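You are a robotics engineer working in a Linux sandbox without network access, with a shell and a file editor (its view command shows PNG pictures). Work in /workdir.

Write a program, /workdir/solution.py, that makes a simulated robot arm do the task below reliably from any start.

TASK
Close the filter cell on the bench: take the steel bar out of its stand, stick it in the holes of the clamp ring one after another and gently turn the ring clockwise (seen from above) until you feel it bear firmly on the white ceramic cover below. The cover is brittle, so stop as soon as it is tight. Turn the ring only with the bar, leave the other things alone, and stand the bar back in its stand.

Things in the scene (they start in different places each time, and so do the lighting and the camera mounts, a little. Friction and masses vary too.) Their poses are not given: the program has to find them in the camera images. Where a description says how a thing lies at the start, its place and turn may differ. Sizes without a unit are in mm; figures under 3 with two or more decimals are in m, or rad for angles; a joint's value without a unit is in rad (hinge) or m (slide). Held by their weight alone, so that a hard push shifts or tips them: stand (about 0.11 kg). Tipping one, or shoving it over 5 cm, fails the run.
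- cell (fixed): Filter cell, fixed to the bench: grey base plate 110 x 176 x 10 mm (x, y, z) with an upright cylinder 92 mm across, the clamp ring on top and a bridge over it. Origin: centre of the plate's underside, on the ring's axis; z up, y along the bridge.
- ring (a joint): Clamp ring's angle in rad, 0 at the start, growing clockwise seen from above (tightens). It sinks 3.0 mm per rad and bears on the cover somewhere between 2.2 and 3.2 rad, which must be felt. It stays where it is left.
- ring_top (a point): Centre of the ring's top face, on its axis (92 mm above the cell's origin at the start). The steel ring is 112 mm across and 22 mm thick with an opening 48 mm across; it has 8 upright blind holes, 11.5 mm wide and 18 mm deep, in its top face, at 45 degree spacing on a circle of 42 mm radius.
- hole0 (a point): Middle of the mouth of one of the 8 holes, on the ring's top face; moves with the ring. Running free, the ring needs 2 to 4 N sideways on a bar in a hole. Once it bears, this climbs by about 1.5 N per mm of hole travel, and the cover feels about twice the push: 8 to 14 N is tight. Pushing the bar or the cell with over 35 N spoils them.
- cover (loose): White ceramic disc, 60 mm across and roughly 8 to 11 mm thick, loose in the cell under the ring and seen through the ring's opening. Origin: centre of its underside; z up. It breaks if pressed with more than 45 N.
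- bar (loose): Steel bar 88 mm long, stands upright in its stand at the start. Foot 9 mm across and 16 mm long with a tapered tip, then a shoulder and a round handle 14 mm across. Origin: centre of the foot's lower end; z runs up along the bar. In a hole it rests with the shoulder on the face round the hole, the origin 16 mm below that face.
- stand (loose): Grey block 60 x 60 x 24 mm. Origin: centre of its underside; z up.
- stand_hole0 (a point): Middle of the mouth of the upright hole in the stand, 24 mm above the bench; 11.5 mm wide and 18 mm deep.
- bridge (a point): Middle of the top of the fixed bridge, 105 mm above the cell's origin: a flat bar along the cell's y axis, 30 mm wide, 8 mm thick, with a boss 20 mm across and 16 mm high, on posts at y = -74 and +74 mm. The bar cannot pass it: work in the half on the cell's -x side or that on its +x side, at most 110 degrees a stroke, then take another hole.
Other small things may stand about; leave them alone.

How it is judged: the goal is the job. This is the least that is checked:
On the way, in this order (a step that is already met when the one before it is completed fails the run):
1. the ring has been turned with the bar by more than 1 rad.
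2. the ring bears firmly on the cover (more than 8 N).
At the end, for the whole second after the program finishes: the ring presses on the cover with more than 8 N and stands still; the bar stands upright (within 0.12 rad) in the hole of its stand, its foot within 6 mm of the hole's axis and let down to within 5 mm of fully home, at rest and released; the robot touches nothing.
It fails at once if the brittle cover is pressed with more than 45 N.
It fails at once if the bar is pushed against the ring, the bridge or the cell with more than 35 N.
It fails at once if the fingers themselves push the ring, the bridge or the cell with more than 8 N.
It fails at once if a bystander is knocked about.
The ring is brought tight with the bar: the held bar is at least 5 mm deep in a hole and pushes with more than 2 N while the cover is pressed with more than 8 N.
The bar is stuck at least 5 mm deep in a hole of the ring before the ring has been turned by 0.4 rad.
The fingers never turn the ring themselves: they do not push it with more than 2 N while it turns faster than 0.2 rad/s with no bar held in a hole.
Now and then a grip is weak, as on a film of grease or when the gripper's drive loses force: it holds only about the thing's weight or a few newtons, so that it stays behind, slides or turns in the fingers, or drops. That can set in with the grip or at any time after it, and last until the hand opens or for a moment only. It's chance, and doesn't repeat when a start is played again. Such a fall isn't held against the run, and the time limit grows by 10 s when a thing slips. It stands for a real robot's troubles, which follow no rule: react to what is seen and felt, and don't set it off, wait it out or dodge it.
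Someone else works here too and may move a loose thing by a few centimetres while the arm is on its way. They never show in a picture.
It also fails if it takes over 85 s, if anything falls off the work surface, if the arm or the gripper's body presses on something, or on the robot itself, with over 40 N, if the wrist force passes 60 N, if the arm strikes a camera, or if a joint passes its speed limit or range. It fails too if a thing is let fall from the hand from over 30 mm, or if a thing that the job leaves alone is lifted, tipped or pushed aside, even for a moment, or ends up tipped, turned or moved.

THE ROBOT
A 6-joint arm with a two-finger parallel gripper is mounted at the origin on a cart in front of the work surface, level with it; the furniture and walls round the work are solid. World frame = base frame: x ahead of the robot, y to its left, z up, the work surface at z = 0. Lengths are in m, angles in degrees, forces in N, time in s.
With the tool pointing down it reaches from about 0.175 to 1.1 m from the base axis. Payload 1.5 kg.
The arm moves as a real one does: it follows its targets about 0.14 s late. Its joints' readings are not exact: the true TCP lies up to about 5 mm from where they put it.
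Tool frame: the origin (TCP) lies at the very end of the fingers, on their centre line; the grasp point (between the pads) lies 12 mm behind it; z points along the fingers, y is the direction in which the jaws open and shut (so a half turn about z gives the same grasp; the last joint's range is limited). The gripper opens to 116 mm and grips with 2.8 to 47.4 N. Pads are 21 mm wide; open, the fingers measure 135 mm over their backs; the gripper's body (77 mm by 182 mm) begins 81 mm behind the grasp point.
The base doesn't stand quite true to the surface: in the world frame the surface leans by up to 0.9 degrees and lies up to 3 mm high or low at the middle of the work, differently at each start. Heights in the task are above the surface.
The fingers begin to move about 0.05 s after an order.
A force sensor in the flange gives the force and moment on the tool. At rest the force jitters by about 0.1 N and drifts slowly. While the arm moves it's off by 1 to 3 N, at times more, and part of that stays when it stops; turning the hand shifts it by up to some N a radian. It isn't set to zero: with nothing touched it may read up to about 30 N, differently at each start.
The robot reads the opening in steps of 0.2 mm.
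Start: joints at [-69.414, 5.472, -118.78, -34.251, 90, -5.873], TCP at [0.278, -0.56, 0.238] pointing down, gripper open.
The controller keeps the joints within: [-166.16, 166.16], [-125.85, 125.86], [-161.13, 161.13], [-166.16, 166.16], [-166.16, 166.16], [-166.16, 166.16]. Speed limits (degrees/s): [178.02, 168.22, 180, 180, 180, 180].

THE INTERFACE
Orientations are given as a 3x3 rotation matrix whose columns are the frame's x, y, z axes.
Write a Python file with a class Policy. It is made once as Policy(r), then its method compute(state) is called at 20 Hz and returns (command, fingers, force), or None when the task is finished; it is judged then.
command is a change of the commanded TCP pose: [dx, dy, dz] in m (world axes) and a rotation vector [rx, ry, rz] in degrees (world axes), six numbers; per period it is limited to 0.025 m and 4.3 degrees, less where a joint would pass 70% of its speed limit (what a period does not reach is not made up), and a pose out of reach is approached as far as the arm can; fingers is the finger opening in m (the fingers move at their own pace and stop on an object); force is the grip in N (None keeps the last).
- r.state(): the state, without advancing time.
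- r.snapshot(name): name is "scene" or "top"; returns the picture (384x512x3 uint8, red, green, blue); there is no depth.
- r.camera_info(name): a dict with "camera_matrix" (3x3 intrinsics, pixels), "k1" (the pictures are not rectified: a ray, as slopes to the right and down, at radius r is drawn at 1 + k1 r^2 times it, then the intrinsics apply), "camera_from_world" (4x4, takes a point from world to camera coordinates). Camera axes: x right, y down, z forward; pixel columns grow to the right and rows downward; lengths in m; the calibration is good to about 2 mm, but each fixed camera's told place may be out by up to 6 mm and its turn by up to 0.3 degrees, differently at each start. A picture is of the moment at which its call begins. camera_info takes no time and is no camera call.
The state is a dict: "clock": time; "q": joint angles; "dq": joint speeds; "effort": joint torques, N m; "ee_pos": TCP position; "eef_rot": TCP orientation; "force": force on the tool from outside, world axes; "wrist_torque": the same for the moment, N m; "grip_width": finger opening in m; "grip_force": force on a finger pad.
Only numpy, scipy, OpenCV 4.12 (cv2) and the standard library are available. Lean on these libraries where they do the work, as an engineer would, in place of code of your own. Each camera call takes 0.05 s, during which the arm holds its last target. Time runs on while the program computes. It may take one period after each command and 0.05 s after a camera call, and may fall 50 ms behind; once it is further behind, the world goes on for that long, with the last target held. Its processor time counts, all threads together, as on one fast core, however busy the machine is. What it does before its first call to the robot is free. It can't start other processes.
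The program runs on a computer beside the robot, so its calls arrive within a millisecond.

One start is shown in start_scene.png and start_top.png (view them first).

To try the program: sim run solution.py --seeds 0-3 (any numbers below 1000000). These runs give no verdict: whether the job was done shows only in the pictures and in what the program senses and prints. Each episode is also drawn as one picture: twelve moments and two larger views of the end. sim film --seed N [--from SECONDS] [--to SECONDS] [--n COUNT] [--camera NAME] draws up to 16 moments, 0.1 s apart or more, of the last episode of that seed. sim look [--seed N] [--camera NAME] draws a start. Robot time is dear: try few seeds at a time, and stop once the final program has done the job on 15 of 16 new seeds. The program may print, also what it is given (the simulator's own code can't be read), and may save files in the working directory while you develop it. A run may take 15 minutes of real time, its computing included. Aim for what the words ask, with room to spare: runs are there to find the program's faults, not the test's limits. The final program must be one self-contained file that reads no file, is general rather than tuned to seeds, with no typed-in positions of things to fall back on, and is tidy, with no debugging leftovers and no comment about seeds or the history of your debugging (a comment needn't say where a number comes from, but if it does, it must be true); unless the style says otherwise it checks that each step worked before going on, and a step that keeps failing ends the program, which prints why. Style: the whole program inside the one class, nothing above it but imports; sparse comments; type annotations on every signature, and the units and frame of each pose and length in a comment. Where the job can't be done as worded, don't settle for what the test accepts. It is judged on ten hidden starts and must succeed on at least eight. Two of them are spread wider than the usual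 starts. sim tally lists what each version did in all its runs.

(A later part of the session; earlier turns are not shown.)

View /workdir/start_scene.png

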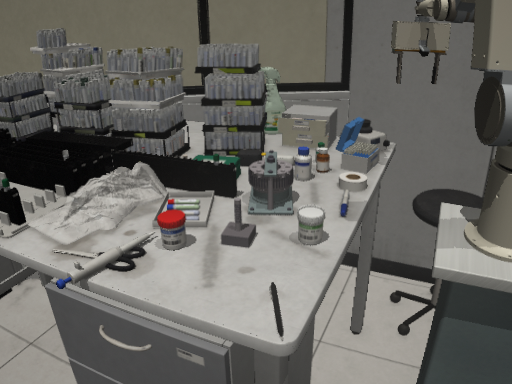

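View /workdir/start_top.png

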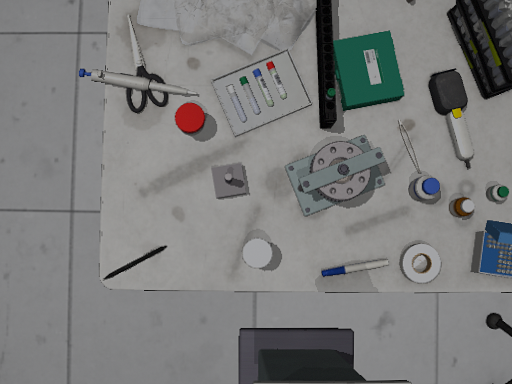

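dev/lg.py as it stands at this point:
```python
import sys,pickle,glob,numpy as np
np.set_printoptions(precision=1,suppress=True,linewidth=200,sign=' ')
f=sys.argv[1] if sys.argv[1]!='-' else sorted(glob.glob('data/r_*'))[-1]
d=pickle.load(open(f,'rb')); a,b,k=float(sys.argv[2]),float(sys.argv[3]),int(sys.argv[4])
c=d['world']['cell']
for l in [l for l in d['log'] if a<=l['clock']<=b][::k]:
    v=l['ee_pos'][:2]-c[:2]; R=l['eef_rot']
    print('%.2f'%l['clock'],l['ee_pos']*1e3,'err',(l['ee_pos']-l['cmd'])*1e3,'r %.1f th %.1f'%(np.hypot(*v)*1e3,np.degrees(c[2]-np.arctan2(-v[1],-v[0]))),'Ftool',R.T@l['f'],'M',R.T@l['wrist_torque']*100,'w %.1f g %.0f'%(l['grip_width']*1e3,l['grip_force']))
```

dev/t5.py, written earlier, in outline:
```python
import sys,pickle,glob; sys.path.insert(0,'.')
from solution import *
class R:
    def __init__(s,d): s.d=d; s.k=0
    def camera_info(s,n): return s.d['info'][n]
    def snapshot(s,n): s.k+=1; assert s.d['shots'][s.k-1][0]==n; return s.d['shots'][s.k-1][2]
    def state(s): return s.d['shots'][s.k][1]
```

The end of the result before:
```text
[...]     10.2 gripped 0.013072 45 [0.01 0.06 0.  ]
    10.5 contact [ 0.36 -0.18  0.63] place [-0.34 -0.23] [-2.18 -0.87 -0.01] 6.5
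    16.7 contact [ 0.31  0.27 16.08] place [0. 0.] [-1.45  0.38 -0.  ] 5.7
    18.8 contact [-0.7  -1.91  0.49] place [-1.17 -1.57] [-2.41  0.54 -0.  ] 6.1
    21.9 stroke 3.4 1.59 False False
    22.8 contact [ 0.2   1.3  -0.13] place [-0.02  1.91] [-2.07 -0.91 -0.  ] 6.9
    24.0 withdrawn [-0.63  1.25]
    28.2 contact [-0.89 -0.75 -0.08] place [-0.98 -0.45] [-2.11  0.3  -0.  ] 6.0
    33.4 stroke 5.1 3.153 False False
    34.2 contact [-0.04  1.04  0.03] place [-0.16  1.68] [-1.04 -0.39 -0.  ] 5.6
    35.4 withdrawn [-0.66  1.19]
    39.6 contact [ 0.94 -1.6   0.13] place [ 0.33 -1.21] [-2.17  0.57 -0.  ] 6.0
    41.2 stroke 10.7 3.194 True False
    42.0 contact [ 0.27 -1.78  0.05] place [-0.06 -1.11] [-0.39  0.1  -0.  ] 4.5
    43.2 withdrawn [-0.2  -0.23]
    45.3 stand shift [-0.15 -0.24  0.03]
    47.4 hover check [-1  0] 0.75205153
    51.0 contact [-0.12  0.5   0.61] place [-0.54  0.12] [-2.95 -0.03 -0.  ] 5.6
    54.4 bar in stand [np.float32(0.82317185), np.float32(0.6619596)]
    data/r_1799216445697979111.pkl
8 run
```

```bash
cd /workdir; python3 dev/lg.py data/r_1799216370554586491.pkl 0 16 6 | cut -c1-170; python3 dev/lg.py data/r_1799216370554586491.pkl 25.5 28 4;  python3 dev/lg.py data/r_1799216370554586491.pkl 43 45.5 3; echo; python3 dev/lg.py data/r_1799216340734603659.pkl 0 11 8
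```

```text
0.00 [ 278.3 -559.1  237.7] err [-0.2 -0.7  0. ] r 722.9 th -56.4 Ftool [ 0.  0.  0.] M [-15.3  39.2  14.8] w 116.1 g 0
0.66 [ 280.9 -552.8  239.4] err [ -7.5 -25.4   3.4] r 716.1 th -56.4 Ftool [ 0.3  0.2 -0.1] M [-21.1  47.4  16.7] w 88.9 g 0
0.96 [ 296.7 -503.4  235.8] err [-15.3 -49.6   3.8] r 664.3 th -56.5 Ftool [-0.2  0.4 -0.1] M [-24.4  35.1  13. ] w 49.7 g 0
1.26 [ 324.6 -416.5  231.3] err [-21.4 -68.9   5.1] r 573.1 th -56.8 Ftool [-0.3  0.8 -0.3] M [-35.3  30.4   8. ] w 40.1 g 0
1.56 [ 361.  -302.2  225.2] err [-24.7 -79.    5.8] r 453.1 th -57.3 Ftool [-1.4  1.4  2.3] M [-46.7  15.6   1.2] w 40.1 g 0
1.86 [ 401.7 -175.4  218.7] err [-24.3 -78.1   6.1] r 320.1 th -58.3 Ftool [-1.8  1.5  0.4] M [-52.7  -1.9  -6.8] w 40.1 g 0
2.16 [439.9 -53.5 212.7] err [-21.4 -66.5   6.1] r 192.7 th -60.3 Ftool [-2.6  1.7  0.1] M [-57.4 -23.2 -18.4] w 40.1 g 0
2.46 [ 469.3   46.8  205.1] err [-17.5 -46.2   2.8] r 88.8 th -65.0 Ftool [-3.   1.5 -0.2] M [-51.9 -37.7 -23.4] w 40.1 g 0
2.76 [ 490.6  112.5  202. ] err [ -8.5 -19.1   1.8] r 24.3 th -95.7 Ftool [-4.5  1.4  1.6] M [-49.8 -49.4 -29.1] w 40.1 g 0
3.06 [ 498.9  133.6  200.2] err [-1.1 -0.6 15.2] r 17.8 th -158.9 Ftool [-4.4  1.5  1.3] M [-52.2 -50.6 -27.8] w 40.1 g 0
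3.36 [ 500.8  133.8  175.4] err [ 0.8 -0.4  5.4] r 19.7 th -159.8 Ftool [-4.4  1.4  1.3] M [-50.5 -51.7 -28.7] w 40.1 g 0
3.66 [ 499.4  133.5  169.8] err [-0.6 -0.7 -0.2] r 18.3 th -158.6 Ftool [-4.8  1.6  1.8] M [-54.2 -51.7 -28.9] w 40.1 g 0
4.06 [ 497.7  133.8  169.2] err [ 5.5 -9.9 -5.6] r 16.6 th -159.2 Ftool [-4.   1.5  0.6] M [-53.  -51.9 -27.1] w 40.1 g 0
4.36 [ 483.5  151.5  177.3] err [ 13.7 -19.5 -11.4] r 16.9 th 115.4 Ftool [-3.3  1.2  0. ] M [-45.8 -44.2 -28.2] w 40.1 g 0
4.66 [ 463.   179.2  195.6] err [ 10.3 -12.5  -3.6] r 48.0 th 85.1 Ftool [-2.7  1.4  0.8] M [-50.4 -24.6 -31.5] w 40.1 g 0
4.96 [ 452.7  192.3  202.7] err [ 1.3 -1.   2.7] r 64.2 th 81.0 Ftool [-2.4  1.2 -0.1] M [-44.4 -19.8 -32.1] w 40.1 g 0
5.26 [ 451.1  192.5  201.9] err [-0.3 -0.8  6.3] r 65.0 th 79.9 Ftool [-2.3  1.2 -0.5] M [-44.7 -19.4 -29.4] w 40.1 g 0
5.56 [ 452.7  193.   183.4] err [ 1.3 -0.3 13.4] r 64.8 th 81.3 Ftool [-2.4  1.4  0.3] M [-49.2 -21.5 -33. ] w 40.1 g 0
5.86 [ 449.9  192.2  167.5] err [-1.5 -1.1 -2.5] r 65.4 th 78.8 Ftool [-2.5  1.4 -0.9] M [-50.3 -22.4 -33.3] w 40.1 g 0
6.72 [ 459.2  196.   174.7] err [-24.3 -10.    4.7] r 65.0 th 87.6 Ftool [-2.7  1.3 -1.5] M [-48.4 -27.5 -33.7] w 40.1 g 0
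7.02 [ 510.6  216.   175. ] err [-36.9 -15.1   5. ] r 86.4 th 127.3 Ftool [-2.6  1.4  0.7] M [-49.3 -26.2 -35.6] w 40.1 g 0
7.32 [ 568.8  239.   174.3] err [-10.7  -4.7   4.3] r 136.2 th 147.4 Ftool [-2.4  1.2 -0.9] M [-46.4 -20.1 -34. ] w 40.1 g 0
7.62 [ 582.2  244.3  164.8] err [  2.7   0.5  35.7] r 149.0 th 150.0 Ftool [-2.4  1.3 -0.9] M [-48.5 -21.2 -33. ] w 40.1 g 0
7.92 [ 578.8  243.3  117.9] err [-0.7 -0.5  2.5] r 146.0 th 149.3 Ftool [-2.6  1.2  0.7] M [-45.2 -25.9 -35.2] w 40.1 g 0
8.27 [ 579.4  243.4  115.9] err [-0.1 -0.3  2.1] r 146.5 th 149.5 Ftool [-2.5  1.3 -0.4] M [-47.3 -22.1 -30.2] w 40.1 g 0
8.57 [ 580.9  243.9  111.3] err [  1.5   0.2  17.8] r 147.9 th 149.8 Ftool [-2.4  1.3 -0.1] M [-47.9 -19.9 -31.3] w 40.1 g 0
8.87 [ 579.3  243.4   82.8] err [-0.2 -0.3 16.1] r 146.4 th 149.4 Ftool [-2.4  1.5 -0.4] M [-52.  -21.8 -33.5] w 40.1 g 0
9.17 [ 579.1  243.3   60.7] err [-0.4 -0.4  3.3] r 146.2 th 149.4 Ftool [-2.4  1.1 -1.4] M [-43.1 -20.7 -31.2] w 40.1 g 0
9.47 [ 579.5  243.5   58.2] err [ 0.  -0.3  0.8] r 146.6 th 149.5 Ftool [-0.  -0.1  0.2] M [-45.  -23.4 -33.7] w 40.1 g 0
9.77 [ 579.5  243.5   58.1] err [ 0.  -0.3  0.7] r 146.6 th 149.5 Ftool [ 0.1 -0.   0.7] M [-46.3 -21.8 -32.5] w 13.1 g 45
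10.07 [ 579.5  243.5   58.2] err [ 0.1 -0.3  1.7] r 146.6 th 149.5 Ftool [ 0.  -0.1  0.8] M [-45.6 -22.9 -31.6] w 13.1 g 45
10.37 [ 580.1  243.7   58. ] err [ 1.   0.1 -2.1] r 147.2 th 149.6 Ftool [-4.3 -1.9 -7.9] M [   1.6 -132.7  -34.1] w 13.1 g 45
10.67 [ 579.1  243.3   61.1] err [-0.  -0.3 -8.3] r 146.2 th 149.4 Ftool [ 0.2  0.1  2.3] M [-49.2 -18.3 -30.7] w 13.1 g 45
10.97 [ 578.6  243.2   88.6] err [ -0.6  -0.5 -41.4] r 145.7 th 149.3 Ftool [ 0.1  0.   1.4] M [-47.5 -21.3 -33.5] w 13.1 g 45
11.27 [ 580.   243.6  159. ] err [  0.9  -0.  -31.6] r 147.0 th 149.6 Ftool [-0.1  0.1  2.5] M [-49.4 -24.9 -33.2] w 13.1 g 45
11.57 [ 580.3  243.4  202. ] err [ 10.   10.8   2. ] r 147.1 th 149.8 Ftool [-0.  -0.1  2. ] M [-43.6 -24.  -32.4] w 13.1 g 45
11.87 [ 554.6  207.9  199.9] err [39.6 44.4 -0.1] r 103.6 th 152.5 Ftool [ 0.1 -0.1  1. ] M [-45.4 -21.8 -37.3] w 13.1 g 45
12.17 [ 494.5  132.1  201.3] err [ 28.8  30.3   1.3] r 13.6 th -151.3 Ftool [-0.7 -0.3  0.6] M [-39.5 -41.5 -36.9] w 13.1 g 45
12.47 [ 462.4   94.6  199.4] err [ 0.7 -2.2 17.6] r 44.3 th -47.7 Ftool [-1.  -0.6  3. ] M [-32.3 -48.5 -37.4] w 13.1 g 45
12.77 [ 461.8   94.4  171.8] err [ 0.  -2.3  1.6] r 44.7 th -47.0 Ftool [-0.8 -0.7  1.8] M [-30.1 -44.1 -37. ] w 13.1 g 45
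13.07 [ 461.8   94.6  169.7] err [ 0.7 -0.8  0.9] r 44.6 th -47.0 Ftool [-0.9 -0.5  1.5] M [-34.9 -45.7 -38.6] w 13.1 g 45
13.37 [ 461.2   94.7  168.8] err [ 1.   0.6  4.2] r 44.8 th -46.2 Ftool [-0.8 -0.5  2. ] M [-35.8 -43.4 -38.8] w 13.1 g 45
13.67 [ 459.7   94.6  164.2] err [ 1.1  1.   3.8] r 45.5 th -44.6 Ftool [-0.9 -0.5  2. ] M [-35.  -45.8 -40.4] w 13.1 g 45
13.97 [ 457.9   93.6  159.5] err [ 1.2  0.7  3.3] r 47.2 th -43.2 Ftool [-0.9 -0.6  0.8] M [-32.7 -46.3 -39.9] w 13.1 g 45
14.27 [ 456.1   91.9  155.4] err [ 1.4  0.5  3.4] r 49.7 th -42.4 Ftool [-0.7 -0.5  1.8] M [-35.1 -40.3 -38.4] w 13.1 g 45
14.57 [ 454.1   90.2  151.1] err [ 1.5  0.5  3.4] r 52.1 th -41.4 Ftool [-0.8 -0.7  1.8] M [-29.8 -44.1 -36.6] w 13.1 g 45
14.87 [ 451.8   88.6  146.9] err [ 1.6  0.5  3.4] r 54.6 th -40.2 Ftool [-0.8 -0.7  0.7] M [-30.6 -44.3 -38.6] w 13.1 g 45
15.17 [ 449.4   87.   142.7] err [ 1.7  0.5  3.3] r 57.3 th -39.1 Ftool [-0.8 -0.7  1.5] M [-29.9 -44.3 -37.8] w 13.1 g 45
15.47 [ 448.1   85.9  139.6] err [ 0.6 -0.3 -2.2] r 59.0 th -38.6 Ftool [-1.1 -3.9 -8.2] M [ 51.9 -51.5 -37.9] w 13.1 g 45
15.77 [ 447.6   86.2  142.7] err [ 0.8  0.1  1. ] r 59.0 th -38.0 Ftool [-0.9 -0.5  1.7] M [-34.2 -44.5 -38.1] w 13.1 g 45
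25.52 [ 445.1  151.6  126. ] err [-1.3  0.2 -5.5] r 39.8 th 42.4 Ftool [ 1.8 -0.3  2.2] M [-40.5  21.5  -3. ] w 13.1 g 45
25.72 [ 445.8  151.8  132.7] err [-1.1  0.1 -5.2] r 39.2 th 43.1 Ftool [ 0.5 -0.3  2.2] M [-39.2 -10.2  -0.7] w 13.1 g 45
25.92 [ 447.4  152.   139.8] err [-0.4  0.4 -2.9] r 37.9 th 44.3 Ftool [ 1.9 -0.3  2.3] M [-40.3  25.   -1.8] w 13.1 g 45
26.12 [ 448.6  150.8  144.1] err [ 5.2 -1.8  1.4] r 36.3 th 43.6 Ftool [ 1.9 -0.3  1.7] M [-39.1  25.6  -3.2] w 13.1 g 45
26.32 [ 446.5  151.9  144.6] err [ 3.  -0.8  1.9] r 38.7 th 43.6 Ftool [ 1.9 -0.3  1.9] M [-39.3  23.5  -3.9] w 13.1 g 45
26.52 [ 443.2  152.1  143.2] err [-0.3 -0.5  0.5] r 41.7 th 41.9 Ftool [ 2.  -0.4  1.7] M [-35.9  26.5  -1.2] w 13.1 g 45
26.72 [ 443.2  152.2  143.3] err [-1.5  0.4  0.6] r 41.7 th 42.0 Ftool [ 2.  -0.5  1.7] M [-35.   25.6  -1.9] w 13.1 g 45
26.92 [ 443.8  151.7  143.1] err [-0.8 -0.1  0.4] r 41.0 th 41.8 Ftool [ 1.8 -0.5  1.7] M [-34.2  22.9  -1.2] w 13.1 g 45
27.12 [ 445.   151.4  143.5] err [ 0.3 -0.4  0.9] r 39.8 th 42.1 Ftool [ 2.  -0.4  1.8] M [-36.5  27.8   0.1] w 13.1 g 45
27.32 [ 444.9  151.2  143.1] err [-0.9 -0.2  3.2] r 39.8 th 41.8 Ftool [ 2.  -0.4  1.4] M [-36.8  25.7  -2. ] w 13.1 g 45
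27.52 [ 446.3  150.8  140.5] err [-0.9 -0.1  3.4] r 38.3 th 42.0 Ftool [ 1.8 -0.4  1.3] M [-36.6  22.2  -1. ] w 13.1 g 45
27.72 [ 447.3  150.2  137.4] err [-1.2  0.   3.1] r 37.2 th 41.9 Ftool [ 1.9 -0.3  1.8] M [-39.3  23.8  -2. ] w 13.1 g 45
27.92 [ 449.2  149.7  135.4] err [ 0.9 -0.2 -2.3] r 35.2 th 42.5 Ftool [ -3.7   4.1 -13.1] M [-149.1 -117.4   -3.7] w 13.1 g 45
43.02 [ 446.5  154.2  143.5] err [ 0.7 -0.8  0.9] r 39.7 th 46.6 Ftool [-0.1 -0.   1.2] M [-39.6  24.   -2.5] w 13.1 g 45
43.17 [ 446.4  154.1  143.9] err [ 1.1  0.   1.3] r 39.8 th 46.4 Ftool [-0.   0.   1.6] M [-40.5  25.4  -2.8] w 13.1 g 45
43.32 [ 446.1  154.1  143.6] err [ 2.2  2.6  1.1] r 40.0 th 46.2 Ftool [ 0.2  0.1  1.2] M [-41.5  30.4  -1.6] w 13.1 g 45
43.47 [ 443.   152.6  142.2] err [ 0.9  5.6 -0.4] r 42.1 th 42.4 Ftool [-0.1 -0.   0.5] M [-39.3  22.2  -2.5] w 13.1 g 45
43.62 [ 441.4  148.8  142.3] err [ 0.8  7.8 -0.3] r 42.2 th 36.8 Ftool [-0.2  0.1  1.5] M [-41.5  20.2  -5.3] w 13.1 g 45
43.77 [ 439.6  143.1  142.2] err [-0.3  9.4 -0.3] r 42.3 th 28.7 Ftool [-0.5  0.1  1.1] M [-43.4  12.7  -9.5] w 13.1 g 45
43.92 [ 438.7  136.1  142.3] err [-2.  10.3 -0.3] r 42.4 th 19.1 Ftool [-0.7  0.2 -0.1] M [-45.4   7.4 -15.1] w 13.1 g 45
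44.07 [ 439.2  128.2  142.3] err [-3.8 10.3 -0.2] r 42.4 th 8.5 Ftool [-1.1  0.4  0.4] M [-50.7  -2.2 -22.3] w 13.1 g 45
44.22 [ 441.   120.6  142.3] err [-2.   2.7 -0.2] r 42.6 th -2.1 Ftool [-1.4  0.5  0.4] M [-53.1  -9.9 -27.3] w 13.1 g 45
44.37 [ 441.7  118.2  142.3] err [-1.3  0.2 -0.2] r 42.8 th -5.5 Ftool [-1.6  0.4  0.4] M [-49.6 -15.7 -28.6] w 13.1 g 45
44.52 [ 441.7  117.8  142.3] err [-0.4  0.2 -0.2] r 42.9 th -5.9 Ftool [-1.7  0.3  0.7] M [-48.2 -18.  -31.4] w 13.1 g 45
44.67 [ 442.   117.3  142.9] err [ 1.5  0.2  0.4] r 42.8 th -6.7 Ftool [-1.6  0.4  1. ] M [-50.5 -14.9 -28.6] w 13.1 g 45
44.82 [ 441.9  116.9  144.3] err [ 1.4 -0.2  1.7] r 43.1 th -7.2 Ftool [-1.6  0.5  1. ] M [-52.5 -14.  -28.6] w 13.1 g 45
44.97 [ 440.6  116.6  143.5] err [ 0.1 -0.5  1. ] r 44.4 th -6.8 Ftool [-1.6  0.5  1.5] M [-51.5 -15.3 -29.9] w 13.1 g 45
45.12 [ 440.4  116.6  143.4] err [-0.7 -0.5  2.2] r 44.6 th -6.7 Ftool [-1.6  0.4  1.1] M [-50.9 -14.1 -28. ] w 13.1 g 45
45.27 [ 440.8  116.6  142.7] err [ 0.9  0.4  3.7] r 44.2 th -6.9 Ftool [-1.6  0.4  1.7] M [-50.4 -14.  -29.7] w 13.1 g 45
45.42 [ 441.1  116.1  141. ] err [ 1.2  0.4  4. ] r 44.2 th -7.7 Ftool [-1.7  0.4  0.7] M [-50.4 -16.9 -29.5] w 13.1 g 45

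0.00 [ 278.3 -559.1  237.7] err [-0.2 -0.6  0. ] r 752.3 th -68.4 Ftool [ 0.  0.  0.] M [-0.5 11.   6.4] w 116.1 g 0
0.70 [ 284.4 -541.3  238.2] err [ -9.9 -33.3   3.2] r 733.4 th -68.4 Ftool [ 0.1  0.1  0.2] M [-4.  12.9  6.4] w 75.9 g 0
1.10 [ 312.9 -450.7  233.3] err [-18.9 -62.8   4.7] r 638.5 th -68.1 Ftool [-0.1  0.4  0.2] M [-9.9  8.1  6.8] w 40.1 g 0
1.50 [ 358.3 -304.7  225.6] err [-24.1 -78.9   5.6] r 485.7 th -67.5 Ftool [-0.5  0.4 -1. ] M [-11.7  -6.6   7. ] w 40.1 g 0
1.90 [ 411.3 -135.5  217.9] err [-23.4 -76.8   6.8] r 308.8 th -65.9 Ftool [-1.7  0.6  1.5] M [-12.8 -18.6   5.6] w 40.1 g 0
2.30 [ 454.4   18.6  205.3] err [-22.  -56.3   1.3] r 150.6 th -59.4 Ftool [-2.4  0.5  1.2] M [-10.3 -33.5   5.7] w 40.1 g 0
2.70 [ 488.4  121.   202.4] err [ -9.8 -23.6   2.1] r 47.9 th -36.9 Ftool [-1.1  0.2 -1.2] M [ -5.1 -34.2   4.2] w 40.1 g 0
3.10 [ 499.3  149.8  198.7] err [-0.7 -0.6 19.4] r 26.3 th -1.1 Ftool [-2.3  0.3  0.6] M [ -8.2 -35.8   2.9] w 40.1 g 0
3.50 [ 499.9  149.7  169.8] err [-0.1 -0.7 -0.2] r 25.6 th -1.3 Ftool [-2.1  0.3  0.2] M [ -7.3 -38.9   5. ] w 40.1 g 0
4.00 [ 470.5  152.3  171.1] err [ 52.9  -8.1 -13.9] r 55.0 th 3.3 Ftool [-1.8  0.2  0.5] M [ -6.6 -29.6   2.6] w 40.1 g 0
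4.40 [ 362.5  165.5  195.1] err [27.4 -4.9 -4.9] r 163.6 th 7.4 Ftool [-1.   0.1  0. ] M [ -2.5 -13.3   2.8] w 40.1 g 0
4.80 [ 339.2  168.9  199.6] err [ 4.  -1.5 -0.4] r 187.2 th 7.8 Ftool [-0.5  0.2 -0.7] M [-5.6 -2.5  1.1] w 40.1 g 0
5.20 [ 340.1  169.4  199. ] err [ 4.9 -1.  14. ] r 186.3 th 8.0 Ftool [-0.8  0.2 -0.1] M [-5.5 -8.1  1.3] w 40.1 g 0
5.60 [ 339.   169.1  167.9] err [ 3.8 -1.3 -2.1] r 187.4 th 7.8 Ftool [-0.7  0.2  0.7] M [-6.8 -5.4  0.8] w 40.1 g 0
6.49 [ 342.7  172.   170.5] err [-22.1 -19.    0.5] r 184.0 th 8.8 Ftool [-1.   0.3 -0.8] M [ -7.4 -13.7   2.7] w 40.1 g 0
6.89 [ 404.1  214.3  171.9] err [-0.2 -4.2  8.4] r 136.8 th 29.8 Ftool [-0.2  0.2  0.4] M [-4.4  5.4  1.9] w 40.1 g 0
7.29 [ 409.9  218.4  129.6] err [ 5.6 -0.  15.1] r 133.6 th 32.5 Ftool [-0.5  0.2 -1. ] M [-6.2 -1.8  1.9] w 40.1 g 0
7.74 [ 409.   217.9  115.1] err [ 4.7 -0.6  2.2] r 134.1 th 32.1 Ftool [-0.6  0.2 -0.4] M [-5.9 -3.3  2.5] w 40.1 g 0
8.14 [ 409.5  218.   100.5] err [ 5.2 -0.5 17.4] r 133.7 th 32.3 Ftool [-0.6  0.2 -0.3] M [-5.5 -4.3  2.4] w 40.1 g 0
8.54 [ 408.2  217.5   64. ] err [ 3.9 -1.   7.2] r 134.7 th 31.8 Ftool [-0.6  0.2 -0.3] M [-6.1 -3.5  2.6] w 40.1 g 0
8.94 [ 408.9  217.7   56.4] err [ 4.6 -0.7 -0.1] r 134.2 th 32.0 Ftool [-0.1 -0.  -0.1] M [-5.9 -4.4  1.3] w 40.1 g 0
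9.34 [ 409.   217.8   56.5] err [ 4.7 -0.6  0. ] r 134.1 th 32.1 Ftool [-0.4 -1.4 -2.1] M [ 26.9 -14.2   2.5] w 13.1 g 45
9.74 [ 408.9  217.7   55.7] err [ 3.7 -1.2  1. ] r 134.2 th 32.0 Ftool [-0.  -0.5 -0.9] M [ 4.6 -4.5  1.7] w 13.8 g 7
10.14 [ 413.9  218.3   54.3] err [ 4.  -0.9 -2. ] r 130.1 th 33.3 Ftool [ -5.4  -4.1 -10.7] M [  96.4 -142.5    4.6] w 13.1 g 45
10.54 [ 415.5  217.3   56.3] err [ 5.6 -1.8  0. ] r 128.3 th 33.3 Ftool [ 0.  -0.  -0.4] M [-5.9 -2.6  0.7] w 15.8 g 0
10.94 [ 415.6  217.4   56.5] err [10.5 -1.2  0.1] r 128.2 th 33.4 Ftool [-0.   0.   0.1] M [-7.7 -3.6  1.3] w 39.9 g 0
```

```bash
cd /workdir; cat > dev/t6.py <<'E'
from t5 import *
from scipy.spatial.transform import Rotation as Ro
for f in sorted(glob.glob('data/r_*'))[-12:]:
    d,P=load(f); L=d['log']
    t=np.array([l['clock'] for l in L]); z=np.array([l['ee_pos'][2] for l in L]); R_=np.array([l['eef_rot'] for l in L]); M=np.array([l['wrist_torque'] for l in L])
    Mt=np.einsum('nji,nj->ni',R_,M); yaw=np.arctan2(R_[:,1,0],R_[:,0,0]); m=(z>.1425)&(R_[:,2,2]<-.998)
    one=np.ones(len(t)); out=[]
    rv=(Ro.from_matrix(R_)*Ro.from_matrix(R_[0]).inv()).as_rotvec()
    for Y in (Mt,M):
      for A in (np.c_[one],np.c_[one,yaw],np.c_[one,np.cos(yaw),np.sin(yaw)],np.c_[one,np.cos(yaw),np.sin(yaw),t]):
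        x=np.linalg.lstsq(A[m],Y[m,:2],rcond=None)[0]; r=(A@x-Y[:,:2])[m]; out.append(np.abs(cv2.blur(r,(1,5))).max()/.25)
    # circle
    A=np.c_[one,np.cos(yaw),np.sin(yaw)]; x=np.linalg.lstsq(A[m],Mt[m,:2],rcond=None)[0]; Fx=(Mt[:,1]-A@x[:,1])/.25; Fy=-(Mt[:,0]-A@x[:,0])/.25
    v=P._apply(np.linalg.inv(P._pose('cell')),np.array([l['ee_pos'] for l in L])-[0,0,.04]); r=np.hypot(v[:,0],v[:,1])*1e3; th=np.arctan2(v[:,1],-v[:,0])
    k=(r<50)&(Fy>2.2)&(Fy<5.5)&(v[:,2]<.093)&(np.gradient(th)>.005)
    c=np.linalg.lstsq(np.c_[one,np.sin(th)][k],(r-.3*Fx)[k],rcond=None)[0]
    print(f[-9:],np.array(out),'circle',c,d['world']['cell'],d['world']['hand']*1e3)
E
python3 dev/t6.py
```

```text
51646.pkl [0.35 0.35 0.35 0.34 0.29 0.29 0.32 0.32] circle [42.14 -1.37] [0.53 0.   0.04] [2.29 0.62]
16882.pkl [0.33 0.3  0.3  0.3  0.71 0.25 0.25 0.26] circle [43.15 -0.32] [ 0.56  0.01 -0.06] [ 1.7 -0.8]
96520.pkl [0.4  0.34 0.33 0.34 0.52 0.3  0.28 0.29] circle [42.72 -0.53] [ 0.55 -0.11 -0.85] [1.42 0.54]
02147.pkl [0.37 0.37 0.37 0.37 0.28 0.29 0.3  0.29] circle [43.41 -0.3 ] [ 0.54 -0.05 -0.3 ] [ 1.73 -0.04]
83244.pkl [0.98 0.42 0.43 0.4  0.4  0.37 0.37 0.37] circle [41.03 -0.75] [ 0.54  0.08 -0.15] [ 2.59 -1.19]
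03659.pkl [6.86 5.53 5.49 4.86 8.35 6.85 6.8  6.15] circle [39. -3.] [0.53 0.15 0.04] [ 1.96 -1.16]
46505.pkl [0.84 0.58 0.62 0.62 0.49 0.58 0.53 0.53] circle [42.04 -1.43] [ 0.56  0.01 -0.  ] [ 2.13 -1.56]
86491.pkl [2.59 0.87 0.36 0.35 0.47 0.29 0.29 0.29] circle [42.63 -0.65] [0.48 0.13 0.3 ] [ 2.81 -1.63]
35378.pkl [0.39 0.39 0.37 0.35 0.5  0.38 0.33 0.3 ] circle [43.29 -0.22] [ 0.58 -0.02  0.48] [ 1.79 -0.04]
32932.pkl [0.86 0.45 0.45 0.43 0.73 0.42 0.4  0.36] circle [39.84 -1.23] [ 0.52  0.02 -0.51] [ 3.31 -0.94]
13237.pkl [3.52 3.45 3.43 3.43 3.62 3.51 3.49 3.49] circle [42.86 -1.12] [0.54 0.05 0.32] [ 2.09 -0.57]
79111.pkl [0.32 0.32 0.32 0.34 0.28 0.28 0.27 0.26] circle [43.47 -0.55] [ 0.51  0.01 -0.1 ] [1.34 0.19]
```

```bash
cd /workdir; cat > dev/t7.py <<'E'
from t5 import *
import copy
def truth(f):
    d,P=load(f); L=d['log']
    t=np.array([l['clock'] for l in L]); z=np.array([l['ee_pos'][2] for l in L]); R_=np.array([l['eef_rot'] for l in L]); M=np.array([l['wrist_torque'] for l in L])
    Mt=np.einsum('nji,nj->ni',R_,M); yaw=np.arctan2(R_[:,1,0],R_[:,0,0]); m=(z>.1425)&(R_[:,2,2]<-.998); one=np.ones(len(t))
    A=np.c_[one,np.cos(yaw),np.sin(yaw)]; x=np.linalg.lstsq(A[m],Mt[m,:2],rcond=None)[0]; Fx=(Mt[:,1]-A@x[:,1])/.25; Fy=-(Mt[:,0]-A@x[:,0])/.25
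    v=P._apply(np.linalg.inv(P._pose('cell')),np.array([l['ee_pos'] for l in L])-[0,0,.04]); r=np.hypot(v[:,0],v[:,1])*1e3; th=np.arctan2(v[:,1],-v[:,0])
    t1=[a for a,w in d['notes'] if w[0]=='stroke']
    if not t1: return None
    k=(r<50)&(Fy>2.2)&(Fy<5.5)&(v[:,2]<.093)&(np.gradient(th)>.005)&(t<t1[0])
    ok=not any(w[0]=='REGRIP' and a<t1[0] for a,w in d['notes'])
    c=np.linalg.lstsq(np.c_[one,np.sin(th)][k],(r-.3*Fx)[k],rcond=None)[0]
    w0=[w for a,w in d['notes'] if w[0]=='world'][0][1]
    return (d,c,w0,P._stand_attitude()[:2,0]) if ok else None
def calib(d,var):
    P=Policy(R(d)); P.SPREAD=copy.deepcopy(P.SPREAD)
    if 'pre' in var: var['pre'](P)
    P.world={n:np.zeros(len(s)) for n,s in P.SPREAD.items()}
    top,scene=P._look('top'),P._look('scene'); P._find_cell(top); P._find_stand(top,scene,P.FULL_STAND,7)
    S=[("top", top, P.CELL, "cell"), ("top", top, P.FULL_STAND, "stand"),("scene", scene, P.FULL_STAND, "stand")]
    def hand():
        st=P.r.state(); pose=np.eye(4); pose[:3,:3]=st['eef_rot']; pose[:3,3]=st['ee_pos']; o=500*st['grip_width']+4.9
        so=P.HAND_BODY+[("box",(0,s*o,-40),(10.5,4.9,40)) for s in(-1,1)]
        return [(c,P._look(c),so,pose) for c in P.CAMERAS]
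    H=hand()+hand(); S+=[H[i] for i in var.get('use',range(4))]
    P._fit(S,list(P.SPREAD),(9,0)); S+=[("scene",scene,P.CELL,"cell")]; P._fit(S,list(P.SPREAD),(1,0,0))
    return P,S
def setsp(**k):
    def f(P): P.SPREAD.update(k)
    return f
def body(c,h):
    def f(P): P.HAND_BODY=[("box",c,h),P.HAND_BODY[1]]
    return f
if __name__=='__main__':
  T=[x for x in map(truth,sorted(glob.glob('data/r_*'))[5:]) if x]
  V={'base':{},'notilt':{'use':[2,3]},'tiltonly':{'use':[0,1]},'nolean':{'pre':setsp(hand=[1e-5]*2)},
   'tight':{'pre':setsp(top=[.0025]*3+[.0012]*3,scene=[.0025]*3+[.0012]*3,hand=[.0005]*2,bench=[.0012,.004,.004])},
   'tighter':{'pre':setsp(top=[.001]*3+[.0006]*3,scene=[.001]*3+[.0006]*3,hand=[.0002]*2,bench=[.0006,.002,.002])}}
  for n,var in V.items():
    E=[]
    for d,c,w0,xs in T:
        P,S=calib(d,var); dc=P.world['cell']*1e3-w0['cell']; ds=P.world['stand']*1e3-w0['stand']; a=P.world['cell'][2]
        dl=np.array([[np.cos(a),np.sin(a)],[-np.sin(a),np.cos(a)]])@dc[:2]
        E.append((c[0]-42-ds[:2]@xs+dl[0],c[1]-dl[1],ds[1],P._pose('cell')[2,3]*1e3))
    E=np.array(E); print(n,E.mean(0),E.std(0),'\n  ',E[:,0],'\n  ',E[:,1])
E
OMP_NUM_THREADS=1 python3 dev/t7.py
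```

```text
base [ 0.3  -0.78  0.    0.76] [1.05 0.45 0.03 2.29] 
   [ 0.1   1.16  0.45  1.46 -1.1  -0.02  0.21  1.09 -2.14  0.69  1.41] 
   [-1.38 -0.33 -0.46 -0.34 -0.61 -1.28 -1.42 -0.1  -1.16 -0.92 -0.61]
notilt [-1.56 -1.83  1.32  1.08] [1.32 1.1  0.47 1.8 ] 
   [-1.99 -1.9  -3.15 -0.64 -2.24 -0.57 -0.07 -0.36 -4.56 -0.39 -1.33] 
   [-3.19 -1.76 -0.44 -0.84 -0.49 -2.34 -2.88 -0.26 -1.99 -3.32 -2.67]
tiltonly [-0.18 -0.58 -0.31  0.04] [1.1  0.58 0.35 2.22] 
   [-0.55 -0.12  0.43  0.99 -1.41  0.73  0.05 -0.47 -2.87  0.11  1.09] 
   [-1.25 -0.26 -0.15 -0.03 -0.67 -0.3  -1.72  0.38 -1.21 -0.62 -0.53]
nolean [ 0.32 -0.87  0.07  0.7 ] [1.07 0.49 0.15 2.33] 
   [ 0.2   1.23  0.43  1.6  -1.03 -0.01  0.24  0.94 -2.23  0.76  1.42] 
   [-1.41 -0.34 -0.52 -0.47 -0.71 -1.39 -1.71 -0.11 -1.28 -0.98 -0.64]
tight [-0.14 -0.66 -0.32  0.56] [1.06 0.58 0.3  1.9 ] 
   [ 0.03  0.62  0.07  1.01 -1.37 -0.43  0.18 -0.06 -2.69 -0.14  1.3 ] 
   [-1.6   0.18 -0.38 -0.29 -0.68 -0.84 -1.58  0.3  -0.98 -0.85 -0.55]
tighter [-0.28 -0.41 -0.49  0.28] [1.01 0.51 0.5  1.32] 
   [-0.09  0.19 -0.24  0.72 -1.53 -0.25  0.61 -0.19 -2.71 -0.59  0.98] 
   [-1.5   0.59 -0.39 -0.2  -0.46 -0.49 -0.34  0.24 -0.68 -0.64 -0.62]
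```

```bash
cd /workdir; cat > dev/ev.py <<'E'
import pickle,glob,numpy as np,sys
for f in sorted(glob.glob('data/r_*'))[-int(sys.argv[1]):]:
    L=pickle.load(open(f,'rb'))['log']; s='';prev=None
    for l in L:
        st='open' if l['op']>0 else ('W' if l['grip_force']<40 else 'ok')
        if st!=prev and not(st=='W' and l['grip_width']>.0145 and prev=='open'): s+=' %.1f:%s'%(l['clock'],st); prev=st
        if st=='W' and l['grip_width']<.0145: s+=',%d'%l['grip_force'] if not s.endswith(',%d'%l['grip_force']) else ''
    print(f[-10:],s)
E
python3 dev/ev.py 17; python3 dev/lg.py data/r_1799216416366613237.pkl 9.3 15 3
```

```text
255460.pkl  0.0:open 8.9:ok
393458.pkl  0.0:open 9.3:ok 9.6:W,12,8,7 11.4:ok
813568.pkl  0.0:open 9.4:ok
939451.pkl  0.0:open 9.2:ok 42.5:open
870006.pkl  0.0:open 9.6:ok
451646.pkl  0.0:open 8.5:ok 38.5:open
716882.pkl  0.0:open 8.6:ok 31.0:open 32.2:ok 43.5:open
696520.pkl  0.0:open 8.2:ok 31.2:open 32.4:ok 43.9:open
702147.pkl  0.0:open 8.9:ok 32.3:open 33.5:ok 44.3:open
683244.pkl  0.0:open 9.4:ok 40.6:open
603659.pkl  0.0:open 9.2:ok 9.5:W,33,9,7 10.1:ok 10.4:open 11.6:ok 25.1:open 26.3:ok 43.5:open 45.0:W,0 45.2:open
246505.pkl  0.0:open 8.9:ok 9.1:W,30,27 10.2:open 11.4:ok 41.7:open
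586491.pkl  0.0:open 9.7:ok 35.8:open 37.0:ok 37.2:W,14,9,8 38.3:open 39.6:ok
835378.pkl  0.0:open 9.0:ok 30.3:open 31.5:ok 41.3:open
932932.pkl  0.0:open 9.1:ok 39.2:open
613237.pkl  0.0:open 9.4:ok 9.6:W,17,15,14 10.7:open 11.8:ok 12.4:W,24,19,18 13.0:open 14.2:ok 53.5:open
979111.pkl  0.0:open 10.0:ok 51.3:open
9.31 [ 525.4  329.7   60. ] err [ 0.  -0.3  0.8] r 281.5 th 106.1 Ftool [-0.   0.1  0.5] M [ 4.2 -5.6  5.3] w 19.4 g 0
9.46 [ 525.4  329.7   60. ] err [ 0.  -0.3  0.8] r 281.6 th 106.1 Ftool [ 0.1 -0.3 -0. ] M [14.2 -2.8  4.3] w 13.1 g 45
9.61 [ 525.4  329.7   60. ] err [ 0.  -0.3  1.1] r 281.6 th 106.2 Ftool [ 0.  -0.3 -0. ] M [14.2 -3.7  4. ] w 13.4 g 17
9.76 [ 525.4  329.7   60. ] err [ 0.  -0.3  2. ] r 281.6 th 106.1 Ftool [ 0.  -0.3 -0. ] M [14.1 -3.3  3.6] w 13.6 g 15
9.91 [ 525.9  329.8   59.8] err [ 0.6 -0.3  2.7] r 281.6 th 106.2 Ftool [-0.1 -0.4 -1.5] M [16.3 -6.5  4.6] w 13.6 g 15
10.06 [ 525.8  329.7   58.5] err [ 0.5 -0.4  2.3] r 281.5 th 106.2 Ftool [ 0.1 -0.2 -1. ] M [11.5 -3.2  3.5] w 13.6 g 15
10.21 [ 525.7  329.7   57.5] err [ 0.5 -0.5  2.2] r 281.6 th 106.2 Ftool [ 0.  -0.1 -1.3] M [ 8.7 -4.2  2.4] w 13.6 g 15
10.36 [ 525.7  329.7   56.5] err [ 0.5 -0.5  2.1] r 281.6 th 106.2 Ftool [ 0.  -0.2 -1.4] M [ 9.9 -3.6  4. ] w 13.6 g 15
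10.51 [ 525.7  329.7   55.6] err [ 0.6 -0.6  2.1] r 281.6 th 106.2 Ftool [-0.  -0.2 -1.4] M [10.8 -5.4  2.5] w 13.6 g 15
10.66 [ 525.7  329.7   54.7] err [ 0.3 -0.3 -4.5] r 281.5 th 106.2 Ftool [ 0.  -0.3 -2.1] M [14.3 -3.6  1.8] w 13.6 g 15
10.81 [ 525.4  328.5   56.8] err [-0.  -1.5 -2.4] r 280.4 th 106.1 Ftool [-0.1  0.   0.2] M [ 5.6 -5.9  2.9] w 21.7 g 0
10.96 [ 525.8  328.5   59.7] err [ 0.4 -1.5  0.5] r 280.3 th 106.2 Ftool [ 0. -0. -0.] M [ 5.8 -3.4  3. ] w 38.0 g 0
11.11 [ 525.9  328.5   59.9] err [ 0.5 -1.5  0.7] r 280.3 th 106.2 Ftool [-0.1 -0.   0.3] M [ 6.4 -6.3  4.3] w 39.9 g 0
11.26 [ 525.9  328.4   59.8] err [ 0.4 -1.6  0.7] r 280.3 th 106.2 Ftool [-0.   0.   0.4] M [ 5.1 -4.4  0.7] w 40.1 g 0
11.41 [ 525.9  328.4   59.8] err [ 0.4 -1.6  0.6] r 280.3 th 106.2 Ftool [-0.   0.   0.2] M [ 5.3 -4.9  4.7] w 40.1 g 0
11.56 [ 525.8  328.5   59.8] err [ 0.4 -1.5  0.7] r 280.3 th 106.2 Ftool [ 0.1  0.   0.2] M [ 5.7 -3.8  2.2] w 40.1 g 0
11.71 [ 525.9  328.4   59.8] err [ 0.5 -1.6  0.7] r 280.3 th 106.2 Ftool [ 0.  -0.   0.1] M [ 6.2 -4.1  2.6] w 25.8 g 0
11.86 [ 525.9  328.4   59.9] err [ 0.5 -1.5  0.7] r 280.3 th 106.2 Ftool [ 0.2  0.1  0.9] M [ 4.2 -0.8  2.5] w 13.1 g 45
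12.01 [ 525.8  328.5   59.8] err [ 0.4 -1.5  0.6] r 280.3 th 106.2 Ftool [ 0.1  0.   1.1] M [ 5.3 -3.9  2. ] w 13.1 g 45
12.16 [ 525.8  328.5   59.8] err [ 0.5 -1.7  1.5] r 280.3 th 106.2 Ftool [ 0.1  0.   1. ] M [ 5.3 -3.2  2.5] w 13.1 g 45
12.31 [ 526.2  330.5   60.8] err [ 0.7  0.9  3.4] r 282.3 th 106.3 Ftool [-0.5  0.5  0.5] M [ -7.3 -17.    1.4] w 13.1 g 45
12.46 [ 526.2  330.9   60. ] err [ 0.9  1.5  3.5] r 282.8 th 106.3 Ftool [-0.  -0.5 -2.3] M [17.5 -6.2  3.9] w 13.4 g 18
12.61 [ 525.7  330.7   58.3] err [ 0.4  1.4  2.8] r 282.5 th 106.2 Ftool [ 0.1  0.2 -1.7] M [ 1.8 -2.5  2.7] w 13.4 g 18
12.76 [ 525.3  330.5   57. ] err [-0.   1.4  2.3] r 282.3 th 106.1 Ftool [ 0.3  0.4 -1.9] M [-5.3  3.   3.4] w 13.4 g 18
12.91 [ 524.6  329.7   55.5] err [-0.4  0.3  1.7] r 281.6 th 106.0 Ftool [ 0.3 -1.  -1.3] M [ 30.6   1.3   3.8] w 13.4 g 18
13.06 [ 524.6  329.5   54.8] err [-0.6 -0.5 -4.4] r 281.3 th 106.0 Ftool [ 0.2 -0.9  0.8] M [28.8 -0.2  2.5] w 13.4 g 18
13.21 [ 523.7  329.    57.5] err [-1.5 -0.9 -1.7] r 280.9 th 105.8 Ftool [ 0.2  0.1  1.1] M [ 3.6 -1.1  4.7] w 27.7 g 0
13.36 [ 524.2  329.2   59.1] err [-1.  -0.7 -0. ] r 281.1 th 105.9 Ftool [ 0.1  0.   0.6] M [ 4.8 -4.   2.4] w 39.2 g 0
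13.51 [ 525.2  329.6   59.9] err [-0.2 -0.4  0.7] r 281.4 th 106.1 Ftool [ 0.1  0.1  0.4] M [ 4.1 -3.7  2.7] w 39.9 g 0
13.66 [ 525.4  329.6   60. ] err [ 0.  -0.4  0.9] r 281.5 th 106.1 Ftool [ 0.1  0.1  0.1] M [ 3.4 -3.   3.2] w 40.1 g 0
13.81 [ 525.5  329.6   60.1] err [ 0.1 -0.4  0.9] r 281.5 th 106.2 Ftool [ 0.  -0.   0.1] M [ 6.9 -4.4  3. ] w 40.1 g 0
13.96 [ 525.5  329.6   60.1] err [ 0.1 -0.4  0.9] r 281.4 th 106.2 Ftool [ 0.   0.   0.1] M [ 5.7 -3.8  3.5] w 37.2 g 0
14.11 [ 525.5  329.6   60.1] err [ 0.1 -0.4  0.9] r 281.5 th 106.2 Ftool [ 0.   0.   0.1] M [ 5.6 -4.   1.4] w 19.4 g 0
14.26 [ 525.5  329.5   60.1] err [ 0.1 -0.4  0.9] r 281.4 th 106.2 Ftool [ 0.1 -0.2  0.1] M [10.6 -1.2  3.5] w 13.1 g 45
14.41 [ 525.5  329.6   60.1] err [ 0.1 -0.5  1.2] r 281.4 th 106.2 Ftool [ 0.1 -0.1  0.4] M [ 8.8 -2.7  2.5] w 13.1 g 45
14.56 [ 525.7  329.6   60.2] err [ 0.6 -0.2  2.2] r 281.5 th 106.2 Ftool [-0.6 -0.1  1.6] M [  8.8 -19.7   3.1] w 13.1 g 45
14.71 [ 526.6  330.1   60.3] err [ 1.6  0.4  3.3] r 281.9 th 106.4 Ftool [-1.2 -0.2  0.2] M [ 10.2 -35.1   4.3] w 13.1 g 45
14.86 [ 526.9  330.3   59.9] err [ 1.7  0.7 -2.1] r 282.1 th 106.4 Ftool [-3.4 -1.1 -9.5] M [ 33.3 -92.7   3. ] w 13.1 g 45
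```

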